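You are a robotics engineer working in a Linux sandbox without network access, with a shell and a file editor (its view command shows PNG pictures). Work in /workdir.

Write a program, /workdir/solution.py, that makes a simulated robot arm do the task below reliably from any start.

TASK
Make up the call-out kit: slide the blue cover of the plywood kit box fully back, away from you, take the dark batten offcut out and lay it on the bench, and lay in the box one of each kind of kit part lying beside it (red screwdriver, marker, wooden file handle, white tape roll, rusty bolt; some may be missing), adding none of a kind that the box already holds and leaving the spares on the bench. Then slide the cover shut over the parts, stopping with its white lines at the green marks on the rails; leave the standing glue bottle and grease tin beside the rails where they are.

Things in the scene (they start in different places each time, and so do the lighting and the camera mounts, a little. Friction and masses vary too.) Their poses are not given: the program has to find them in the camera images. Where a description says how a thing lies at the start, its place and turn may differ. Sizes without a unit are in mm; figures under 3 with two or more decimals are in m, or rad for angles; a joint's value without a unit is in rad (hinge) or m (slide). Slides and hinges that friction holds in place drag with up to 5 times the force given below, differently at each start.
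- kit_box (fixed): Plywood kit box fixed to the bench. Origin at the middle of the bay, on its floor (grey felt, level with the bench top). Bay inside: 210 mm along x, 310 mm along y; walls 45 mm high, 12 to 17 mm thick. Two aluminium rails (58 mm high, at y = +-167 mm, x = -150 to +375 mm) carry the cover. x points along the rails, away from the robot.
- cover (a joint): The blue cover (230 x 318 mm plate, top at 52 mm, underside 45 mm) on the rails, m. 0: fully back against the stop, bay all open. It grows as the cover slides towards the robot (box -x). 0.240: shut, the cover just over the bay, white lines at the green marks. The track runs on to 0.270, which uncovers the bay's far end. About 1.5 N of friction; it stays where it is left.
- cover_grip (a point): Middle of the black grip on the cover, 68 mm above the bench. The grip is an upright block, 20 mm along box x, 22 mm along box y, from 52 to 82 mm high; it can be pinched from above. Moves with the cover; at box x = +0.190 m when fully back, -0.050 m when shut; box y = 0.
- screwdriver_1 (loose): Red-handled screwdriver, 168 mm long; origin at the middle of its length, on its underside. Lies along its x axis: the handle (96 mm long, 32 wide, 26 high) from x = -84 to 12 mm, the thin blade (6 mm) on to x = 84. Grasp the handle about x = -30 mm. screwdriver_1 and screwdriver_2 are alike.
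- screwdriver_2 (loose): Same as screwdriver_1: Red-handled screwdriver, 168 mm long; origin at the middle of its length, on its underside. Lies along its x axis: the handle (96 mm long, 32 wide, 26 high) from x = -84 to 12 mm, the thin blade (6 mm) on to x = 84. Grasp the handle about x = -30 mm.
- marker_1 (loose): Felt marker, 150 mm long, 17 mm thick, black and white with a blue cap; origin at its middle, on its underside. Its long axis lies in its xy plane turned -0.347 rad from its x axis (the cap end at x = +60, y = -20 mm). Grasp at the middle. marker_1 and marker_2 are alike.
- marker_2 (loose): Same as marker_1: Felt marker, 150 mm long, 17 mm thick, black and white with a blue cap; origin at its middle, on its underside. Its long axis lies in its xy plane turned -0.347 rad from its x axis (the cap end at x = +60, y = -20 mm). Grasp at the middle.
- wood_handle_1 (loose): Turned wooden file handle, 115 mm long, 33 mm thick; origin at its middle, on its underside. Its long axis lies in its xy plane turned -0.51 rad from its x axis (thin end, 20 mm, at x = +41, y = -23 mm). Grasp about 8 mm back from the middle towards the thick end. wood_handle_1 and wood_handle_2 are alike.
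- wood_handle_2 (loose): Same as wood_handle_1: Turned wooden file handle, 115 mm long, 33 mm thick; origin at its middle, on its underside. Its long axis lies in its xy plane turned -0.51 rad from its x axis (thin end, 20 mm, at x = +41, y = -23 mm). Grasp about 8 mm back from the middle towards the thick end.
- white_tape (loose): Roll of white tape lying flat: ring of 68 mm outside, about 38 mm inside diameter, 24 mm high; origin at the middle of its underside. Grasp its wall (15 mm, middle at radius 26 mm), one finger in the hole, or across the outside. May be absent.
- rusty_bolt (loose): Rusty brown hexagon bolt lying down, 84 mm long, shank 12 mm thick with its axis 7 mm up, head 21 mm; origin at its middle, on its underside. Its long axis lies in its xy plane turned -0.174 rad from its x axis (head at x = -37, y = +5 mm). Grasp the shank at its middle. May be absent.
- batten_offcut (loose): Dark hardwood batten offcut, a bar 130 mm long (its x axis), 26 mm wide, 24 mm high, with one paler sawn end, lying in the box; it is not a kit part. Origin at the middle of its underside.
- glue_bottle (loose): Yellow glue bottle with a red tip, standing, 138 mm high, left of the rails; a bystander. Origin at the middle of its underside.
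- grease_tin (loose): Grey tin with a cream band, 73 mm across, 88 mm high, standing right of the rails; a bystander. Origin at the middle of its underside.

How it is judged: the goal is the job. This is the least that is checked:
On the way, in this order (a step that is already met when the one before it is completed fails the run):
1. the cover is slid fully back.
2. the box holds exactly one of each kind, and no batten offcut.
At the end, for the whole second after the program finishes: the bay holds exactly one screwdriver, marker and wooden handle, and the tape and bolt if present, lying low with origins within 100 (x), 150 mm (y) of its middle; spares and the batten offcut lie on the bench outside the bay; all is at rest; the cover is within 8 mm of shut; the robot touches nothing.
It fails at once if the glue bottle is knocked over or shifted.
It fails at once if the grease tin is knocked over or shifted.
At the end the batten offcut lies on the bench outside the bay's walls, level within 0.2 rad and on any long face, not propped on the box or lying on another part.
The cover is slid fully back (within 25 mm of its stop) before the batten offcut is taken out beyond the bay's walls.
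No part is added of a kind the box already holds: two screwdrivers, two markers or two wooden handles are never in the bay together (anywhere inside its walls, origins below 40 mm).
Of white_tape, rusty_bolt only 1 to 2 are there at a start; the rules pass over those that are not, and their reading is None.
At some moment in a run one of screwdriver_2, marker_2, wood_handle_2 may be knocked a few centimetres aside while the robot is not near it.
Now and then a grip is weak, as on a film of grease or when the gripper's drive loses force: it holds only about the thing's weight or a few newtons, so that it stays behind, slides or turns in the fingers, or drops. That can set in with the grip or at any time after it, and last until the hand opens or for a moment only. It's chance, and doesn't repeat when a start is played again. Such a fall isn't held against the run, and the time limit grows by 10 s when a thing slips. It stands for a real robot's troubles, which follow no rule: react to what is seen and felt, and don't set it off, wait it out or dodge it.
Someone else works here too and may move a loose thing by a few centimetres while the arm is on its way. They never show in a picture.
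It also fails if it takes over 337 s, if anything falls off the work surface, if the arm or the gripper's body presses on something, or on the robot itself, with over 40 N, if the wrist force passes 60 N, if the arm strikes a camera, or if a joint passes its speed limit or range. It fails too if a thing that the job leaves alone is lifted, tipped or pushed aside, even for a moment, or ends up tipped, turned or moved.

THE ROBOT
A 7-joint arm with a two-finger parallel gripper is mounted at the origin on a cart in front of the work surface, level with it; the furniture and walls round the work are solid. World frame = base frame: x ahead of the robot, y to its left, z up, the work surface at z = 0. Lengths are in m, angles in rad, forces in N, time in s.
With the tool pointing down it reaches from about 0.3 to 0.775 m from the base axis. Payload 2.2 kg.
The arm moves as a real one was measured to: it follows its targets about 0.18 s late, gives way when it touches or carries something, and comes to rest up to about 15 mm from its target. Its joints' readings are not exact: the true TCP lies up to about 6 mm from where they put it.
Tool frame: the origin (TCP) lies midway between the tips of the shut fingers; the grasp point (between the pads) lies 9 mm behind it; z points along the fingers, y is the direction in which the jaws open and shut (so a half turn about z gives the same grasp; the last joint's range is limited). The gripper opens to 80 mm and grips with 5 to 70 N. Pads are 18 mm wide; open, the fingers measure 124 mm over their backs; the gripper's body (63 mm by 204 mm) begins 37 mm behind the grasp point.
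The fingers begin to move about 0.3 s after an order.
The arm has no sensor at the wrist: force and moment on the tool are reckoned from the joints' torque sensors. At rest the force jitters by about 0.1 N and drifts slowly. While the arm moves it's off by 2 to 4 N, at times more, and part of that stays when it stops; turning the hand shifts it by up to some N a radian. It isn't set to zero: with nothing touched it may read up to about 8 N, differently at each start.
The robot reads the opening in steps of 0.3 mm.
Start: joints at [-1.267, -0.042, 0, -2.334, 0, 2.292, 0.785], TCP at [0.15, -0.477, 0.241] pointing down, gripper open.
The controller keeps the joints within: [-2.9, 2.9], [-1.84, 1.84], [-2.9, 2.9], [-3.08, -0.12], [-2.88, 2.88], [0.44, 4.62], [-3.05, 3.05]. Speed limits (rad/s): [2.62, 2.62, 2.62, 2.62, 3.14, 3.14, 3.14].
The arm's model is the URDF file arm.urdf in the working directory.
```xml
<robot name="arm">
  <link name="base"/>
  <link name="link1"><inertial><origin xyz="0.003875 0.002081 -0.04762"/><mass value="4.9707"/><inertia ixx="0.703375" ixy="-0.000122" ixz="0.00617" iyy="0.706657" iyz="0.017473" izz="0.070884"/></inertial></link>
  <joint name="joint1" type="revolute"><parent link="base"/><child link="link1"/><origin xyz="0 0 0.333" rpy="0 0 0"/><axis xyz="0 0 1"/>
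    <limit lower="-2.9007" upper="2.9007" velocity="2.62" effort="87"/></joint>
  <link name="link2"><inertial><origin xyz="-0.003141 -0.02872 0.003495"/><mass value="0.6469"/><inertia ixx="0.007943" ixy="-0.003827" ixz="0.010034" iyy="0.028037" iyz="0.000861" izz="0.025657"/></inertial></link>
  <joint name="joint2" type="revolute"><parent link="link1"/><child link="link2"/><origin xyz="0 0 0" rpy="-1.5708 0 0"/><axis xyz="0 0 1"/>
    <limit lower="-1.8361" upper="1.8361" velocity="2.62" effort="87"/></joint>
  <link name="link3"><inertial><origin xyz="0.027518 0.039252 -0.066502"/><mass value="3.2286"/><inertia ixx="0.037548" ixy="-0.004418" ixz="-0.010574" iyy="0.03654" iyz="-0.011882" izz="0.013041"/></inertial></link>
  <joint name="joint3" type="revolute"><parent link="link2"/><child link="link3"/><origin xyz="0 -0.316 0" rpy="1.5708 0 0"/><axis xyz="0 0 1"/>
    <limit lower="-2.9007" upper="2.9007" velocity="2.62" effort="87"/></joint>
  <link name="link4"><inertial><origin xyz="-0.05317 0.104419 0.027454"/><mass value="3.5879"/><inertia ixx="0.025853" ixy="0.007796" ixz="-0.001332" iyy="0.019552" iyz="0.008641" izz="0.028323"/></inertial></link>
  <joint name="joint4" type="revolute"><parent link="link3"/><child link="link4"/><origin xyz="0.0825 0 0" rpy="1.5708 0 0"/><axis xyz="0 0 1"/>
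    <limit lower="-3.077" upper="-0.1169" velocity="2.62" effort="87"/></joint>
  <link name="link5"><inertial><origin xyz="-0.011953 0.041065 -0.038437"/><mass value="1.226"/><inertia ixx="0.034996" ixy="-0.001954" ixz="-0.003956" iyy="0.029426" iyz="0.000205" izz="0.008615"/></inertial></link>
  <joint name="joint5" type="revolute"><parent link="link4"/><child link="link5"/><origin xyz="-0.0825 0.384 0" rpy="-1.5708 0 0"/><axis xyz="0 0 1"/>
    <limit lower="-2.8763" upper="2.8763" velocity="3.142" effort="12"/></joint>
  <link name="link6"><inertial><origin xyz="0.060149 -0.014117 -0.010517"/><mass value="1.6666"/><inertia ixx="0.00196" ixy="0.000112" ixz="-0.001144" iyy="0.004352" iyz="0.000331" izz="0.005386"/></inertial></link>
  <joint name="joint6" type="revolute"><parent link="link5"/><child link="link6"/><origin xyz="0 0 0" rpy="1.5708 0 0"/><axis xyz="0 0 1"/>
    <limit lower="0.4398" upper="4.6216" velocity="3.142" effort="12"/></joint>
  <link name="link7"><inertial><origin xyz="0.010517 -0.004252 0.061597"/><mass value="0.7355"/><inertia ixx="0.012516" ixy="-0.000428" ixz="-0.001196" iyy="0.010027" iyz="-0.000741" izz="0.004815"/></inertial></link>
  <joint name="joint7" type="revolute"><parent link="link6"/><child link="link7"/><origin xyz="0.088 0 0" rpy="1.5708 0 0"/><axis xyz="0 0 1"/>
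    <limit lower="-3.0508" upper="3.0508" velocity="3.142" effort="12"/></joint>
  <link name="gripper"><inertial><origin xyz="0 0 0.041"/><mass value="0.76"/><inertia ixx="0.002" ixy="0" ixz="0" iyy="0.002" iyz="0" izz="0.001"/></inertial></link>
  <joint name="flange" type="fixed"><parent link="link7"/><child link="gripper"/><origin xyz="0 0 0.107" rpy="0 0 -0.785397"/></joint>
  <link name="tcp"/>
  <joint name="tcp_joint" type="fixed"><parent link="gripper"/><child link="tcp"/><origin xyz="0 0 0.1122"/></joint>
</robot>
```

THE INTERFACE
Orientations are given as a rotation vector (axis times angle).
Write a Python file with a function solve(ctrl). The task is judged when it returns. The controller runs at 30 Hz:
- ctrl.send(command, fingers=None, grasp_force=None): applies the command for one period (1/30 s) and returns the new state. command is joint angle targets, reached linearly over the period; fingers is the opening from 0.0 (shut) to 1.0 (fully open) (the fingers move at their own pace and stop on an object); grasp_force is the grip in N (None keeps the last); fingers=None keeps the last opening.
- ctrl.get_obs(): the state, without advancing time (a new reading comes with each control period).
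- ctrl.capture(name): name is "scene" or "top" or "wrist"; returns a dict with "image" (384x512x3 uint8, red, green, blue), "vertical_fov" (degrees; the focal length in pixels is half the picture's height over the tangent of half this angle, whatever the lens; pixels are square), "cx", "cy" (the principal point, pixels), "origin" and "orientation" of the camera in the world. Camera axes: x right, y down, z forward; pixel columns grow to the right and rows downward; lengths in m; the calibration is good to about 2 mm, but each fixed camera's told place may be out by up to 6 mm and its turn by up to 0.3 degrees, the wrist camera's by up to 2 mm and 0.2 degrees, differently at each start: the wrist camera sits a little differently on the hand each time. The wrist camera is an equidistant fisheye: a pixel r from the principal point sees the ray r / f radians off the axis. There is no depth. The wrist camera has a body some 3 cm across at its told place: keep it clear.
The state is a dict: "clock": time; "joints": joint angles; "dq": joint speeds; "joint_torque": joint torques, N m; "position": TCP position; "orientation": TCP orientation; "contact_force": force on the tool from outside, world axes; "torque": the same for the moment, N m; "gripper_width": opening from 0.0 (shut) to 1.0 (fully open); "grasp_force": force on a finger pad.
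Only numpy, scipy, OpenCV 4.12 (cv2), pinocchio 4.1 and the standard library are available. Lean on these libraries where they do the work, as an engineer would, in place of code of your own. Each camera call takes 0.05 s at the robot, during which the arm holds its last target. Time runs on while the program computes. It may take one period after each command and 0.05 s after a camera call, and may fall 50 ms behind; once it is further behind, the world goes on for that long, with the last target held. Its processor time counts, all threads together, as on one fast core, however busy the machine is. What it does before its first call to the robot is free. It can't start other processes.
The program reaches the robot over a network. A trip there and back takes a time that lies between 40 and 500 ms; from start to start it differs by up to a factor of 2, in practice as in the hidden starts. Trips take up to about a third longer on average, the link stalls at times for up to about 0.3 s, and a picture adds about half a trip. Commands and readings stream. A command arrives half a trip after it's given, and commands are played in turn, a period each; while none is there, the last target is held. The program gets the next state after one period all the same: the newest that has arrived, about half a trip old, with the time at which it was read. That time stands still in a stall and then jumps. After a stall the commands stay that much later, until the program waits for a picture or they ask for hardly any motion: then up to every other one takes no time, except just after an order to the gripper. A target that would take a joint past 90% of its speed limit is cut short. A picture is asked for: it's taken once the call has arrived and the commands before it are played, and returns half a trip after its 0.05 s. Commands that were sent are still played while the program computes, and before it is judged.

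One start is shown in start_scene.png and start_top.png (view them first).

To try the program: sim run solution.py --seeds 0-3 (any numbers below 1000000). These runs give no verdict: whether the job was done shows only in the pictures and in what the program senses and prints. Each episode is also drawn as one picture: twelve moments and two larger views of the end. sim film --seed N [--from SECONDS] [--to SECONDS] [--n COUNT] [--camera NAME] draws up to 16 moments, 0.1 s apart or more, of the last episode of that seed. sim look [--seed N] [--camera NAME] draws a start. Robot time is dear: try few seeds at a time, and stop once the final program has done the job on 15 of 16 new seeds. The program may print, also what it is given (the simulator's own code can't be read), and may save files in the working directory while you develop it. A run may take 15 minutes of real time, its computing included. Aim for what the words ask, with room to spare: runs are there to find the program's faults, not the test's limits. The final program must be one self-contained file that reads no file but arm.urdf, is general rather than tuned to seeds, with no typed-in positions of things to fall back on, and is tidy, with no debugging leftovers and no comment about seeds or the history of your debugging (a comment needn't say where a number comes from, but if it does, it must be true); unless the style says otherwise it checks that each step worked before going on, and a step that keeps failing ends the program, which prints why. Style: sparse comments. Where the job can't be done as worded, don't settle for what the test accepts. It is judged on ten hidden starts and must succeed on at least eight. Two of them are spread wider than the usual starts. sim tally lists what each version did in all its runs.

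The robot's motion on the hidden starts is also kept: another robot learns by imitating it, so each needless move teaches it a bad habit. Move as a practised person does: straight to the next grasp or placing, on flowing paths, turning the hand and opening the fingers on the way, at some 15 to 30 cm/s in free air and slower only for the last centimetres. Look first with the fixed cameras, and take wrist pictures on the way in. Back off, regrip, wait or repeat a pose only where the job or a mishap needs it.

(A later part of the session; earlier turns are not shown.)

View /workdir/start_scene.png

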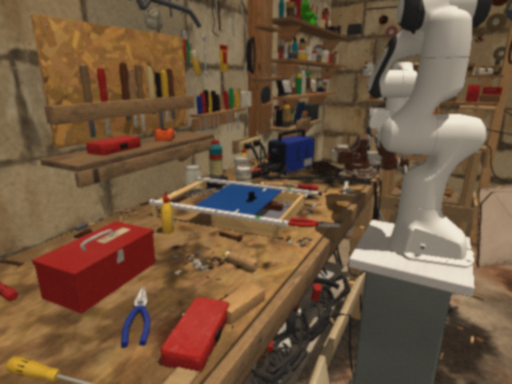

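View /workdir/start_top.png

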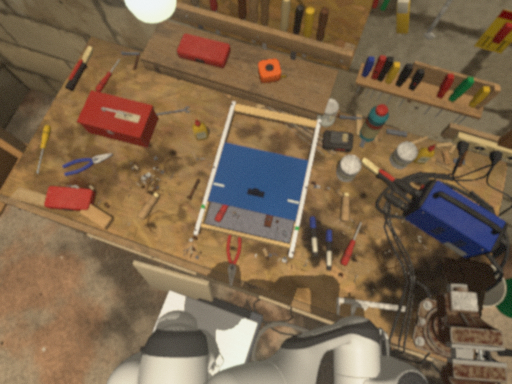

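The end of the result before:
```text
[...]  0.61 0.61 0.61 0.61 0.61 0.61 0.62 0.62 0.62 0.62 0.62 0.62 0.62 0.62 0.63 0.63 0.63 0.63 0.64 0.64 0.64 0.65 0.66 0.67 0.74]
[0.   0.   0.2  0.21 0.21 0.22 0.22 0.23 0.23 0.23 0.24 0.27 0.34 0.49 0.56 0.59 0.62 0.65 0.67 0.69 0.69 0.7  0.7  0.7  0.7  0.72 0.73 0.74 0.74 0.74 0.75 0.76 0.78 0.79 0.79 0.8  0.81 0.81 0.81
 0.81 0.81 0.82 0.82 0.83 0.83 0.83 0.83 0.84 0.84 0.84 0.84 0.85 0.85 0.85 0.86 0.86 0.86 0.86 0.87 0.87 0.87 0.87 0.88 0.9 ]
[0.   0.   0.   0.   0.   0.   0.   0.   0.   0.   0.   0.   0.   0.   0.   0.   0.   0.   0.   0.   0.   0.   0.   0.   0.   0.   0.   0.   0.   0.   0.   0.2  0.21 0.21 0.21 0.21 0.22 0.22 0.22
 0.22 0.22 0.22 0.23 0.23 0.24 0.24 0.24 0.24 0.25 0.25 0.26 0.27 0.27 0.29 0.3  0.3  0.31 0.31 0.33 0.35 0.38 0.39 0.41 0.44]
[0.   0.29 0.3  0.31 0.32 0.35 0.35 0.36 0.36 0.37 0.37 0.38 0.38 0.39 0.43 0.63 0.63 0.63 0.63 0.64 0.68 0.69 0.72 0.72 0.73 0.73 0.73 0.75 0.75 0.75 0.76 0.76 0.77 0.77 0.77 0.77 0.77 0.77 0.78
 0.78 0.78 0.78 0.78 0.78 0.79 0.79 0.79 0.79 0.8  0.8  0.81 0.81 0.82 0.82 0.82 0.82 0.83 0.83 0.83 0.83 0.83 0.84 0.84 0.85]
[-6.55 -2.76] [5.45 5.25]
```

```bash
cd /workdir; python3 - <<'E'
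s=open('dev/p_parts.py').read()
s=s.replace("depth, grasp_x=0, enough=0.6):","depth, enough, grasp_x=0):")
s=s.replace("self.enough = enough","self.enough = enough  # least score that counts, from the top camera and from the wrist camera")
s=s.replace("self.depth = np.array(depth) / 1000","self.depth = np.array(depth) / 1000  # fingertip heights to grasp at, the best first")
s=s.replace("depth=(9, 5, 11), grasp_x=-33)","depth=(9, 5, 11), enough=(0.55, 0.6), grasp_x=-33)").replace("enough=0.65)","enough=(0.7, 0.65))").replace("grasp_x=-8, enough=0.68)","enough=(0.65, 0.68), grasp_x=-8)").replace("enough=0.75)","enough=(0.75, 0.68))").replace("depth=(2, 3, 4), grasp_x=-6)","depth=(2, 3, 4), enough=(0.4, 0.6), grasp_x=-6)").replace("depth=(11, 7, 15))","depth=(11, 7, 15), enough=(0.6, 0.6))")
open('dev/p_parts.py','w').write(s)
s=open('dev/p_plan.py').read()
s=s.replace("logs(1, 0.055)","logs(1, 0.063)").replace("0.032, 0.14)","0.031, 0.14)")
s=s.replace('''    def part_at(self''','''    def hulls(self):
        """Corners of the two halves of the held part, in the tool frame."""
        kind = self.kind
        for xs in ((kind.xs[0], 12), (12, kind.xs[-1])):
            radius = kind.radius(np.linspace(*xs, 9)[1:]).max() / 1000 + 0.003
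            flat = turn(grid(np.divide(xs, 1000) - self.offset, [-radius, radius]), self.twist) * [1, -1]
            yield np.vstack([np.c_[flat, np.full(4, z)] for z in (self.depth, self.depth - kind.height)])

    def part_at(self''')
s=s.replace('''    def _box_solids(self):''','''    def update(self, plan, kinds=KINDS):
        """Merges a wrist picture into what is known; parts stay in the order in which they were laid."""
        def same(old, new):
            return old.kind is new.kind and np.linalg.norm(old.xy - new.xy) < 0.03 and new.covers(old) + old.covers(new) > 0

        found = distinct(part for kind in kinds for part in plan.find(kind, 0.45))
        found = [new for new in found if plan.shows(new) > 0.6
                 and (new.score > new.kind.enough[1] or any(same(old, new) for old in self.parts))]
        for old in list(self.parts):
            near = [new for new in found if new.kind is old.kind and np.linalg.norm(new.xy - old.xy) < 0.08]
            if near:
                new = min(near, key=lambda part: np.linalg.norm(part.xy - old.xy) - 0.1 * part.score)
                others = [part for part in self.of_kind(old.kind) if part is not old]
                if not any(np.linalg.norm(part.xy - new.xy) < np.linalg.norm(old.xy - new.xy) for part in others):
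                    found.remove(new)
                    if plan.shows(new) > 0.85 or not same(old, new):
                        old.xy, old.yaw, old.score = new.xy, new.yaw, new.score
                    continue
            if plan.shows(old) > 0.95 and old.kind in kinds:
                self.parts.remove(old)
        for new in found:
            known = self.of_kind(new.kind)
            if len(known) >= (2 if new.kind in PAIRED else 1):
                stale = min(known, key=lambda part: part.score)
                if stale.score > new.score or self.in_bay(stale):
                    continue
                self.parts.remove(stale)
            self.parts.append(new)

    def _box_solids(self):''')
open('dev/p_plan.py','w').write(s)
E
cat > dev/p_job.py <<'E'


# ---------------------------------------------------------------- the job

HOVER, CLEAR = 0.16, 0.09
TRIES = 6


class Job:
    def __init__(self, ctrl):
        self.arm = Arm(ctrl)
        self.top = self.scene = self.box = None
        self.wanted = set(PAIRED)
        self.side = 1.0

    def say(self, text):
        print(f"{self.arm.obs['clock']:6.1f} s  {text}")

    def run(self):
        self.survey()
        self.open_cover()
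        self.take_out_batten()
        self.fill_bay()
        self.shut_cover()
        self.say("the kit is made up")

    # -- looking

    def survey(self):
        view = self.arm.look("top")
        self.box = box = Box.find(view)
        box.refine(view)
        self.scene = scene = Scene(box, find_bystanders(view, box))
        self.top = Plan(view, box, np.array([0.53, 0.0]), (0.29, 0.62))
        found = distinct(part for kind in KIT for part in self.top.find(kind, kind.enough[0]))
        for part in found:
            if not scene.in_bay(part) and len(scene.of_kind(part.kind)) < (2 if part.kind in PAIRED else 1):
                scene.parts.append(part)
        self.say("on the bench: " + ", ".join(part.kind.name for part in scene.parts))

    def look_down(self, hold=None, view=None):
        view = view or self.arm.look()
        if hold:
            for hull in hold.hulls():
                view.hide(hull)
        reach = np.array([0.62, 0.85]) * view.origin[2]
        yaw = self.arm.pose[3]
        span = np.abs(turn(grid([-1, 1], [-1, 1]) * reach, yaw)).max(axis=0)
        self.scene.update(Plan(view, self.box, view.tcp[:2], np.minimum(span, 0.26)))

    def box_pose(self, x, y, z):
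        return np.r_[self.box.world([x, y]), self.box.level + z, self.box.yaw, 0]

    def read_cover(self):
        view = self.arm.look()
        if not (self.box.refine(view) or self.box.refine(view, travel=0.25)):
            raise Failure("the cover's white lines are not in view")
        return view

    def inspect_bay(self, opening):
        self.travel(self.box_pose(0.035, 0.01, 0.205), opening)
        view = self.read_cover()
        if self.box.cover < 0.03:
            self.look_down(view=view)

    def search(self, kind):
        """Looks over the bench until a part of this kind turns up."""
        self.say(f"looking for the {kind.name}")
        stops = [self.box_pose(x, y, 0.25) for x, y in ((-0.06, -0.33), (0.1, -0.33), (0.1, 0.31), (-0.06, 0.31),
                                                        (-0.12, 0), (0.03, 0))]
        while stops and not self.scene.of_kind(kind):
            nearest = np.argmin([np.linalg.norm(stop[:2] - self.arm.pose[:2]) for stop in stops])
            self.travel(stops.pop(nearest), FULL_OPEN)
            self.look_down()
        return bool(self.scene.of_kind(kind))

    # -- moving

    def rise(self):
        """The legs that take the hand straight up until it is clear of what stands near."""
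        pose, level = self.arm.pose, self.box.level
        near_bottle = np.linalg.norm(pose[:2] - self.scene.bystanders[0][0]) < 0.2
        if pose[2] > level + 0.12:
            return []
        if pose[2] > level + 0.045:
            away = self.box.world([GRIP_BACK - 0.05, 0]) if self.box.local(pose[:2])[0] > GRIP_BACK - 0.05 else pose[:2]
            if abs(self.box.local(pose[:2])[1]) < 0.05:
                return [(np.r_[away, level + 0.115, pose[3:]], MEDIUM)]
        return [(self.backed_off(pose, 0.03), MEDIUM),
                (at_height(self.backed_off(pose, 0.03), level + (0.16 if near_bottle else 0.115)), FAST)]

    @staticmethod
    def backed_off(pose, distance):
        return np.r_[pose[:3] - distance * hand_rotation(pose)[:, 2], pose[3:]]

    def travel(self, pose, opening=None, watch=None):
        return self.arm.move(self.rise() + [(pose, FAST)], watch, opening, lead=0.8)

    def descend(self, pose, opening, watch):
        near = self.backed_off(pose, 0.03)
        return self.arm.move([(at_height(near, self.box.level + CLEAR), 0.22), (near, MEDIUM),
                              (self.backed_off(pose, 0.012), 0.11), (pose, SLOW)], watch, opening)

    def wait_for_fingers(self, stroke):
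        self.arm.hold(stroke / FINGER_SPEED + 0.22)

    # -- cover

    def slide_cover(self, goal):
        arm, box = self.arm, self.box
        grip = np.r_[box.grip(), box.level + 0.061, box.yaw, 0]
        above = at_height(grip, box.level + 0.098)
        above[:2] = box.world([min(GRIP_BACK - box.cover, GRIP_BACK - 0.015), 0])
        arm.opening = 0.05
        if not arm.move([(above, 0.22), (grip, 0.09)], arm.bump_watch(15), opening=0):
            arm.opening = 0.05
            return
        self.wait_for_fingers(0.028)
        end = np.r_[box.grip(goal), grip[2:]]
        way = heading(box.yaw) * np.sign(box.cover - goal)
        rest, drags = np.array(arm.obs["contact_force"]), [4.0]

        def lost_grip():
            moved = (arm.obs["position"][:2] - grip[:2]) @ way
            if moved > 0.01 and (end[:2] - arm.obs["position"][:2]) @ way > 0.04:
                drags.append((rest - arm.obs["contact_force"])[:2] @ way)
            arm.push_goal = np.r_[np.clip(np.median(drags[-12:]), 0, 15) * way, 0]
            return arm.width < 0.012

        held = arm.move([(end, MEDIUM)], lost_grip, blend=0.6)
        for _ in range(3 if held and goal else 0):
            arm.settle()
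            short = (end[:2] - arm.obs["position"][:2]) @ way
            if abs(short) < 0.0025 or arm.width < 0.012:
                break
            friction = 0 if short > 0 else -2 * np.median(drags)
            arm.push_goal = np.r_[np.clip(arm.push[:2] @ way + 650 * short + friction, -20, 20) * way, 0]
            arm.hold(0.2)
        arm.opening = 0.05
        arm.hold(0.2)
        arm.push_goal = np.zeros(3)
        arm.hold(0.3)
        box.cover = goal if held else GRIP_BACK - box.local(arm.obs["position"][:2])[0]
        if not held:
            self.say("the cover's grip slipped")

    def look_at_cover(self):
        self.travel(self.box_pose(min(GRIP_BACK - self.box.cover - 0.025, 0.1), 0.02, 0.18), 0.05)
        self.read_cover()

    def open_cover(self):
        seen_from_top = self.box.xy.copy()
        self.look_at_cover()
        shift = self.box.xy - seen_from_top
        for part in self.scene.parts:
            part.xy = part.xy + shift
        self.scene.bystanders = [(xy + shift, radius, top) for xy, radius, top in self.scene.bystanders]
        for _ in range(TRIES):
            self.slide_cover(0.0)
            self.inspect_bay(0.054)
            if self.box.cover < 0.012:
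                self.say(f"the cover is back ({1000 * self.box.cover:.0f} mm from its stop)")
                return
        raise Failure("the cover will not slide back")

    def shut_cover(self):
        for _ in range(TRIES):
            self.slide_cover(SHUT)
            self.look_at_cover()
            if abs(self.box.cover - SHUT) < 0.004:
                self.say(f"the cover is shut (lines {1000 * (self.box.cover - SHUT):+.1f} mm from the marks)")
                return
        raise Failure("the cover will not stop at the green marks")

    # -- parts

    def approach(self, part):
        """Goes over the part and looks again; False if it is no longer there."""
        for _ in range(2):
            _, pose, opening, _ = self.scene.best_grasp(part)
            xy = part.xy - 0.035 * heading(pose[3])
            xy[0] = min(xy[0], 0.675)
            before = part.xy
            self.travel(np.r_[xy, self.box.level + HOVER, pose[3], 0], opening)
            self.look_down()
            if part not in self.scene.parts:
                return False
            if np.linalg.norm(part.xy - before) < 0.06:
                break
        return True

    def pick(self, part):
        arm = self.arm
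        cost, pose, opening, hold = self.scene.best_grasp(part)
        if cost > 60:
            raise Failure(f"the hand has no room to reach the {part.kind.name}")
        self.say(f"DBG pick {part.kind.name} {part.score:.2f} cost {cost:.1f} {pose.round(3)} {hold.offset:.3f}")
        arm.opening = opening
        if not self.descend(pose, 0, arm.bump_watch(15)):
            self.say(f"bumped into something on the way to the {part.kind.name}")
            arm.opening = opening
            return None
        self.wait_for_fingers(opening - hold.width)
        self.scene.parts.remove(part)
        return hold

    def carry(self, hold, choose_place):
        """Lays the held part down where choose_place says; False if it was lost on the way."""
        arm, scene = self.arm, self.scene
        last_held = [arm.pose[:2].copy()]

        def lost():
            if arm.width > hold.width - 0.004:
                last_held[0] = arm.obs["position"][:2]
            return arm.width < 0.55 * hold.width

        for _ in range(3):
            _, pose, _ = choose_place(hold)
            if not self.travel(np.r_[pose[:2], self.box.level + HOVER - 0.015, pose[3], 0], watch=lost):
                break
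            view = arm.look()
            if lost():
                break
            self.look_down(hold, view)
            cost, pose, opening = choose_place(hold)
            self.say(f"DBG place {hold.kind.name} cost {cost:.1f} {self.box.local(pose[:2]).round(3)} {pose[2:].round(3)} w {arm.width:.4f} " + " ".join(f"{p.kind.name[:2]}{p.score:.2f}" for p in scene.parts if scene.in_bay(p)))
            bumped = arm.bump_watch(15)
            if self.descend(pose, opening, lambda: lost() or bumped()):
                self.wait_for_fingers(opening - hold.width)
                scene.parts.append(hold.part_at(pose))
                return True
            if lost():
                break
            self.say(f"the {hold.kind.name} met something on the way down")
        else:
            raise Failure(f"there is no free place for the {hold.kind.name}")
        self.say(f"lost the {hold.kind.name}")
        arm.opening = FULL_OPEN if arm.pose[2] > self.box.level + 0.06 else hold.width + 0.012
        self.travel(np.r_[min(last_held[0][0], 0.66), last_held[0][1], self.box.level + 0.22, arm.pose[3], 0], FULL_OPEN)
        self.look_down()
        return False

    def to_bench(self, hold):
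        start, following = self.arm.pose[:2].copy(), self.next_part()
        then = following.xy if following else self.box.xy
        return self.carry(hold, lambda held: self.scene.place_on_bench(held, self.top, start, then))

    def to_bay(self, hold):
        def place(held):
            if any(self.scene.in_bay(part) for part in self.scene.of_kind(held.kind)):
                return self.scene.place_on_bench(held, self.top, self.box.xy, self.box.xy)
            return self.scene.place_in_bay(held, self.side)

        return self.carry(hold, place)

    def take_out_batten(self):
        scene = self.scene
        inside = [part for part in scene.parts if scene.in_bay(part) and part.kind is not BATTEN]
        self.say("in the box: " + (", ".join(part.kind.name for part in inside) or "no kit part"))
        if inside:
            self.side = np.sign(sum(self.box.local(part.xy)[1] for part in inside)) or 1.0
        for attempt in range(TRIES):
            if not scene.of_kind(BATTEN) and not self.search(BATTEN):
                raise Failure("the batten offcut is nowhere to be seen")
            batten = scene.of_kind(BATTEN)[0]
            if attempt and not scene.set_aside(batten) and not self.approach(batten):
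                continue
            if scene.set_aside(batten):
                return
            hold = self.pick(batten)
            if hold and self.to_bench(hold):
                return
        raise Failure("the batten offcut could not be laid on the bench")

    def missing(self):
        self.wanted |= {part.kind for part in self.scene.parts if part.kind in KIT and part.score > 0.7}
        kinds = self.wanted | {part.kind for part in self.scene.parts}
        return [kind for kind in KIT if kind in kinds
                and not any(self.scene.stowed(part) for part in self.scene.of_kind(kind))]

    def next_part(self):
        """The part to fetch next: one that lies badly in the box, else the handiest on the bench."""
        scene = self.scene
        parts = [part for kind in self.missing() for part in scene.of_kind(kind)]
        parts = [part for part in parts if scene.in_bay(part)] or parts
        return min(parts, default=None, key=lambda part: (
            scene.best_grasp(part)[0] + 12 * np.linalg.norm(part.xy - self.arm.pose[:2])
            + 8 * np.linalg.norm(part.xy - self.box.xy) + 30 * max(0.75 - part.score, 0)))

    def fill_bay(self):
        scene, tries = self.scene, dict.fromkeys(KIT, 0)
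        if not (scene.of_kind(TAPE) or scene.of_kind(BOLT)):
            self.search(BOLT)
        while True:
            if not self.missing():
                self.inspect_bay(0.05)
                if not self.missing():
                    break
            part = self.next_part()
            kind = part.kind if part else self.missing()[0]
            tries[kind] += 1
            if tries[kind] > TRIES:
                raise Failure(f"the {kind.name} could not be laid in the box")
            if not part:
                if not self.search(kind):
                    raise Failure(f"the {kind.name} is nowhere to be seen")
            elif self.approach(part) and kind in self.missing():
                hold = self.pick(part)
                if hold:
                    self.wanted.add(kind)
                    self.to_bay(hold)
        self.say("in the box: " + ", ".join(part.kind.name for part in scene.parts if scene.in_bay(part)))


def solve(ctrl):
    job = Job(ctrl)
    try:
        job.run()
    except Failure as failure:
        job.say(f"stopped: {failure}")
E
cat > dev/build.sh <<'E'
cd /workdir; cat dev/p_arm.py dev/p_view.py dev/p_parts.py dev/p_plan.py dev/p_job.py > dev/base.py; cat dev/base.py dev/rec.py > dev/try.py; grep -v DBG dev/base.py > solution.py
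E
sh dev/build.sh; sim run dev/try.py --seeds 0-3
```

```text
seed 0: ran (56.86 s, 0.8 s of it while the program computed)
  peaks (forces smoothed over 0.04 s; joint_speed as a share of its limit): {'wrist_N': 12.25, 'joint_speed': 0.34}; upsets: ['screwdriver_2 knocked at 41.4 s']
  printed:
       0.3 s  on the bench: handle, marker, marker, handle, bolt, screwdriver
       9.9 s  the cover is back (3 mm from its stop)
       9.9 s  in the box: screwdriver
       9.9 s  DBG pick batten 0.97 cost 0.8 [ 0.494 -0.078  0.016 -0.184 -0.08 ] 0.000
      14.9 s  DBG place batten cost -2.0 [-0.04 -0.36] [ 0.017 -0.13   0.   ] w 0.0257 sc0.90
      18.6 s  DBG pick handle 0.88 cost 0.9 [ 0.458 -0.293  0.016  0.     0.08 ] -0.008
      23.5 s  DBG place handle cost 1.7 [-0.008  0.035] [ 0.017 -0.13   0.   ] w 0.0307 sc0.90
      28.4 s  DBG pick bolt 0.84 cost 0.0 [ 0.586 -0.352  0.007 -0.099  0.   ] -0.006
      33.3 s  DBG place bolt cost 1.0 [-0.046 -0.045] [ 0.008 -0.13   0.   ] w 0.0110 sc0.90 ha0.86
      38.4 s  DBG pick marker 0.95 cost 0.2 [ 0.44  -0.448  0.009 -0.02   0.   ] 0.000
      43.5 s  DBG place marker cost 11.6 [ 0.02 -0.02] [ 0.01 -0.13  0.16] w 0.0160 sc0.81 ha0.86 bo0.79
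      47.4 s  in the box: screwdriver, handle, bolt, marker
      55.4 s  the cover is shut (lines +2.4 mm from the marks)
      55.4 s  the kit is made up
    tag 2569
seed 1: ran (57.54 s, 1.36 s of it while the program computed)
  peaks (forces smoothed over 0.04 s; joint_speed as a share of its limit): {'wrist_N': 7.75, 'joint_speed': 0.35}; upsets: ['marker_2 knocked at 36.3 s']
  printed:
       0.3 s  on the bench: tape, marker, screwdriver, marker, handle, handle, bolt
       9.7 s  the cover is back (-3 mm from its stop)
       9.7 s  in the box: screwdriver
       9.7 s  DBG pick batten 0.98 cost 0.2 [ 0.506 -0.02   0.014  0.224  0.   ] 0.000
      15.3 s  DBG place batten cost 0.7 [-0.06  0.43] [0.015 0.098 0.   ] w 0.0257 sc0.89
      19.0 s  DBG pick marker 0.90 cost 0.4 [0.489 0.386 0.007 0.344 0.   ] 0.000
      23.9 s  DBG place marker cost 1.0 [0.    0.045] [0.008 0.098 0.   ] w 0.0160 sc0.89
      28.2 s  DBG pick handle 0.88 cost 1.1 [ 0.513  0.303  0.014  0.379 -0.08 ] -0.008
      32.9 s  DBG place handle cost 4.6 [-0.008 -0.005] [0.015 0.098 0.   ] w 0.0307 sc0.86 ma0.83
      37.2 s  DBG pick tape 0.94 cost 3.3 [ 0.655 -0.26   0.015 -0.688  0.   ] 0.000
      41.7 s  DBG place tape cost 2.0 [ 0.04  -0.085] [ 0.016  0.098 -0.08 ] w 0.0660 sc0.86 ma0.83 ha1.00
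      46.7 s  DBG pick bolt 0.84 cost 0.3 [ 0.487 -0.513  0.005 -0.089  0.   ] -0.006
      52.1 s  DBG place bolt cost 6.7 [-0.046 -0.05 ] [0.006 0.098 0.   ] w 0.0110 sc0.83 ma0.91 ha1.00 ta0.90
      56.0 s  stopped: the cover's white lines are not in view
    tag 9699
seed 2: ran (57.52 s, 1.07 s of it while the program computed)
  peaks (forces smoothed over 0.04 s; joint_speed as a share of its limit): {'wrist_N': 10.95, 'joint_speed': 0.32}; upsets: ['wood_handle_2 knocked at 46.0 s']
  printed:
       0.3 s  on the bench: marker, handle, handle, screwdriver, bolt
       9.4 s  the cover is back (-2 mm from its stop)
       9.4 s  in the box: marker
       9.4 s  DBG pick batten 0.99 cost 0.1 [ 0.482 -0.047  0.014 -0.035  0.   ] 0.000
      12.9 s  lost the batten
      15.5 s  DBG pick batten 0.99 cost 0.0 [ 0.482 -0.042  0.014 -0.105  0.   ] 0.000
      20.4 s  DBG place batten cost -1.6 [-0.06  0.32] [ 0.015 -0.112  0.   ] w 0.0257 ma0.91
      23.9 s  DBG pick screwdriver 0.86 cost 0.3 [ 0.453  0.4    0.012 -0.284  0.   ] -0.033
      28.8 s  DBG place screwdriver cost 1.2 [-0.033  0.045] [ 0.013 -0.112  0.   ] w 0.0235 ma0.91
      33.1 s  DBG pick handle 0.88 cost 1.7 [ 0.353  0.245  0.014 -0.294 -0.08 ] -0.008
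      37.6 s  DBG place handle cost 5.2 [-0.008 -0.015] [ 0.015 -0.112  0.   ] w 0.0307 ma0.82 sc1.00
      41.8 s  DBG pick bolt 0.87 cost 6.3 [ 0.593  0.246  0.007 -0.269 -0.16 ] -0.006
      44.8 s  lost the bolt
      47.2 s  DBG pick bolt 0.89 cost 5.6 [ 0.589  0.245  0.007 -0.304 -0.16 ] -0.006
      52.2 s  DBG place bolt cost 1.1 [-0.046 -0.05 ] [ 0.008 -0.112  0.   ] w 0.0110 ma0.86 sc0.91 ha0.91
      56.1 s  stopped: the cover's white lines are not in view
    tag 8673
seed 3: ran (65.71 s, 1.82 s of it while the program computed)
  peaks (forces smoothed over 0.04 s; joint_speed as a share of its limit): {'wrist_N': 6.72, 'joint_speed': 0.35}; upsets: ['screwdriver_2 was moved 25 mm at 2.7 s', 'wood_handle_2 knocked at 30.0 s']
  printed:
       0.2 s  on the bench: tape, marker, marker, screwdriver, bolt, screwdriver, handle
       9.1 s  the cover is back (-2 mm from its stop)
       9.1 s  in the box: no kit part
       9.1 s  DBG pick batten 0.99 cost 0.0 [ 0.483 -0.058  0.015 -0.025  0.   ] 0.000
      13.8 s  DBG place batten cost -2.3 [-0.12 -0.24] [0.016 0.007 0.08 ] w 0.0257 
      17.4 s  DBG pick marker 0.96 cost 0.0 [ 0.409 -0.356  0.008  0.02   0.   ] 0.000
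      22.4 s  DBG place marker cost 0.7 [-0.    0.05] [0.009 0.007 0.   ] w 0.0160 
      26.5 s  DBG pick bolt 0.81 cost 0.6 [0.532 0.272 0.006 0.379 0.   ] -0.006
      31.4 s  DBG place bolt cost 1.0 [-0.046 -0.045] [0.007 0.007 0.   ] w 0.0110 ma0.89 ha0.78
      35.6 s  DBG pick screwdriver 0.89 cost 1.6 [ 0.553 -0.276  0.015  0.199  0.08 ] -0.033
      40.1 s  DBG place screwdriver cost 5.4 [-0.033 -0.005] [0.016 0.007 0.   ] w 0.0230 ma0.89 ha0.72 bo0.85
      44.7 s  DBG pick tape 0.85 cost 0.0 [ 0.566 -0.383  0.016  0.007  0.   ] 0.000
      49.0 s  DBG place tape cost 2.0 [ 0.05  -0.085] [ 0.017  0.007 -0.08 ] w 0.0655 ma0.89 ha0.72 bo0.85 sc1.00
      52.6 s  looking for the tape
      64.2 s  stopped: the tape is nowhere to be seen
    tag 7684
seed 0 drawn, picture: /workdir/pics/film_86_0.png
seed 1 drawn, picture: /workdir/pics/film_86_1.png
seed 2 drawn, picture: /workdir/pics/film_86_2.png
seed 3 drawn, picture: /workdir/pics/film_86_3.png
4 run
```

```bash
cd /workdir; cat > dev/show.py <<'E'
from lib import *
from base import *
import sys
def draw(v,parts,sc=1):
    im=cv2.resize(v.image,None,fx=sc,fy=sc,interpolation=cv2.INTER_CUBIC)
    for p in parts:
        k=p.kind; pts=p.outline(); uv=(v.project(np.c_[pts,np.full(len(pts),k.seen_at+.003*v.wrist)])+.5)*sc-.5
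        ok=p.score>k.enough[v.wrist]; c=(0,255,0) if ok else (255,0,255)
        for u in uv: cv2.circle(im,tuple(np.rint(u).astype(int)),1,c,-1)
        cv2.putText(im,'%s%.2f'%(k.name[:2],p.score),tuple(uv.max(0).astype(int)-[15,-8]),0,.45,(0,255,255) if ok else c,1,cv2.LINE_AA)
    return im
def load(tag):
    log,pics=pickle.load(open(f'data/run_{tag}.pkl','rb')); t=View(pics[0][1]); b=Box.find(t); b.refine(t)
    vs=[View(p[1],p[2]) for p in pics if p[0]=='wrist']; ts=[p[2]['clock'] for p in pics if p[0]=='wrist']
    b.refine(vs[0]); b.cover=0; return log,vs,ts,b
if __name__=='__main__':
  ims=[]
  for a in sys.argv[1:]:
    tag,_,sel=a.partition(':'); log,vs,ts,b=load(tag)
    for i in (map(int,sel.split(',')) if sel else range(1,len(vs))):
        v=vs[i]; P=Plan(v,b,v.tcp[:2],(.2,.24)); im=draw(v,distinct(p for k in KINDS for p in P.find(k,.45)))
        cv2.putText(im,f'{tag} {i} t={ts[i]:.1f}',(5,375),0,.6,(255,255,255),2); ims.append(im)
  ims+=[ims[0]*0]*(-len(ims)%4)
  save('pics/a.png',np.vstack([np.hstack(ims[i:i+4]) for i in range(0,len(ims),4)]))
E
python3 dev/show.py 7684:1,2,3,4,6,8,10,11 9699:8,10,-1 8673:2,-2,-1 2569:-2,-1
```

View /workdir/pics/a.png

View /workdir/pics/film_86_2.png

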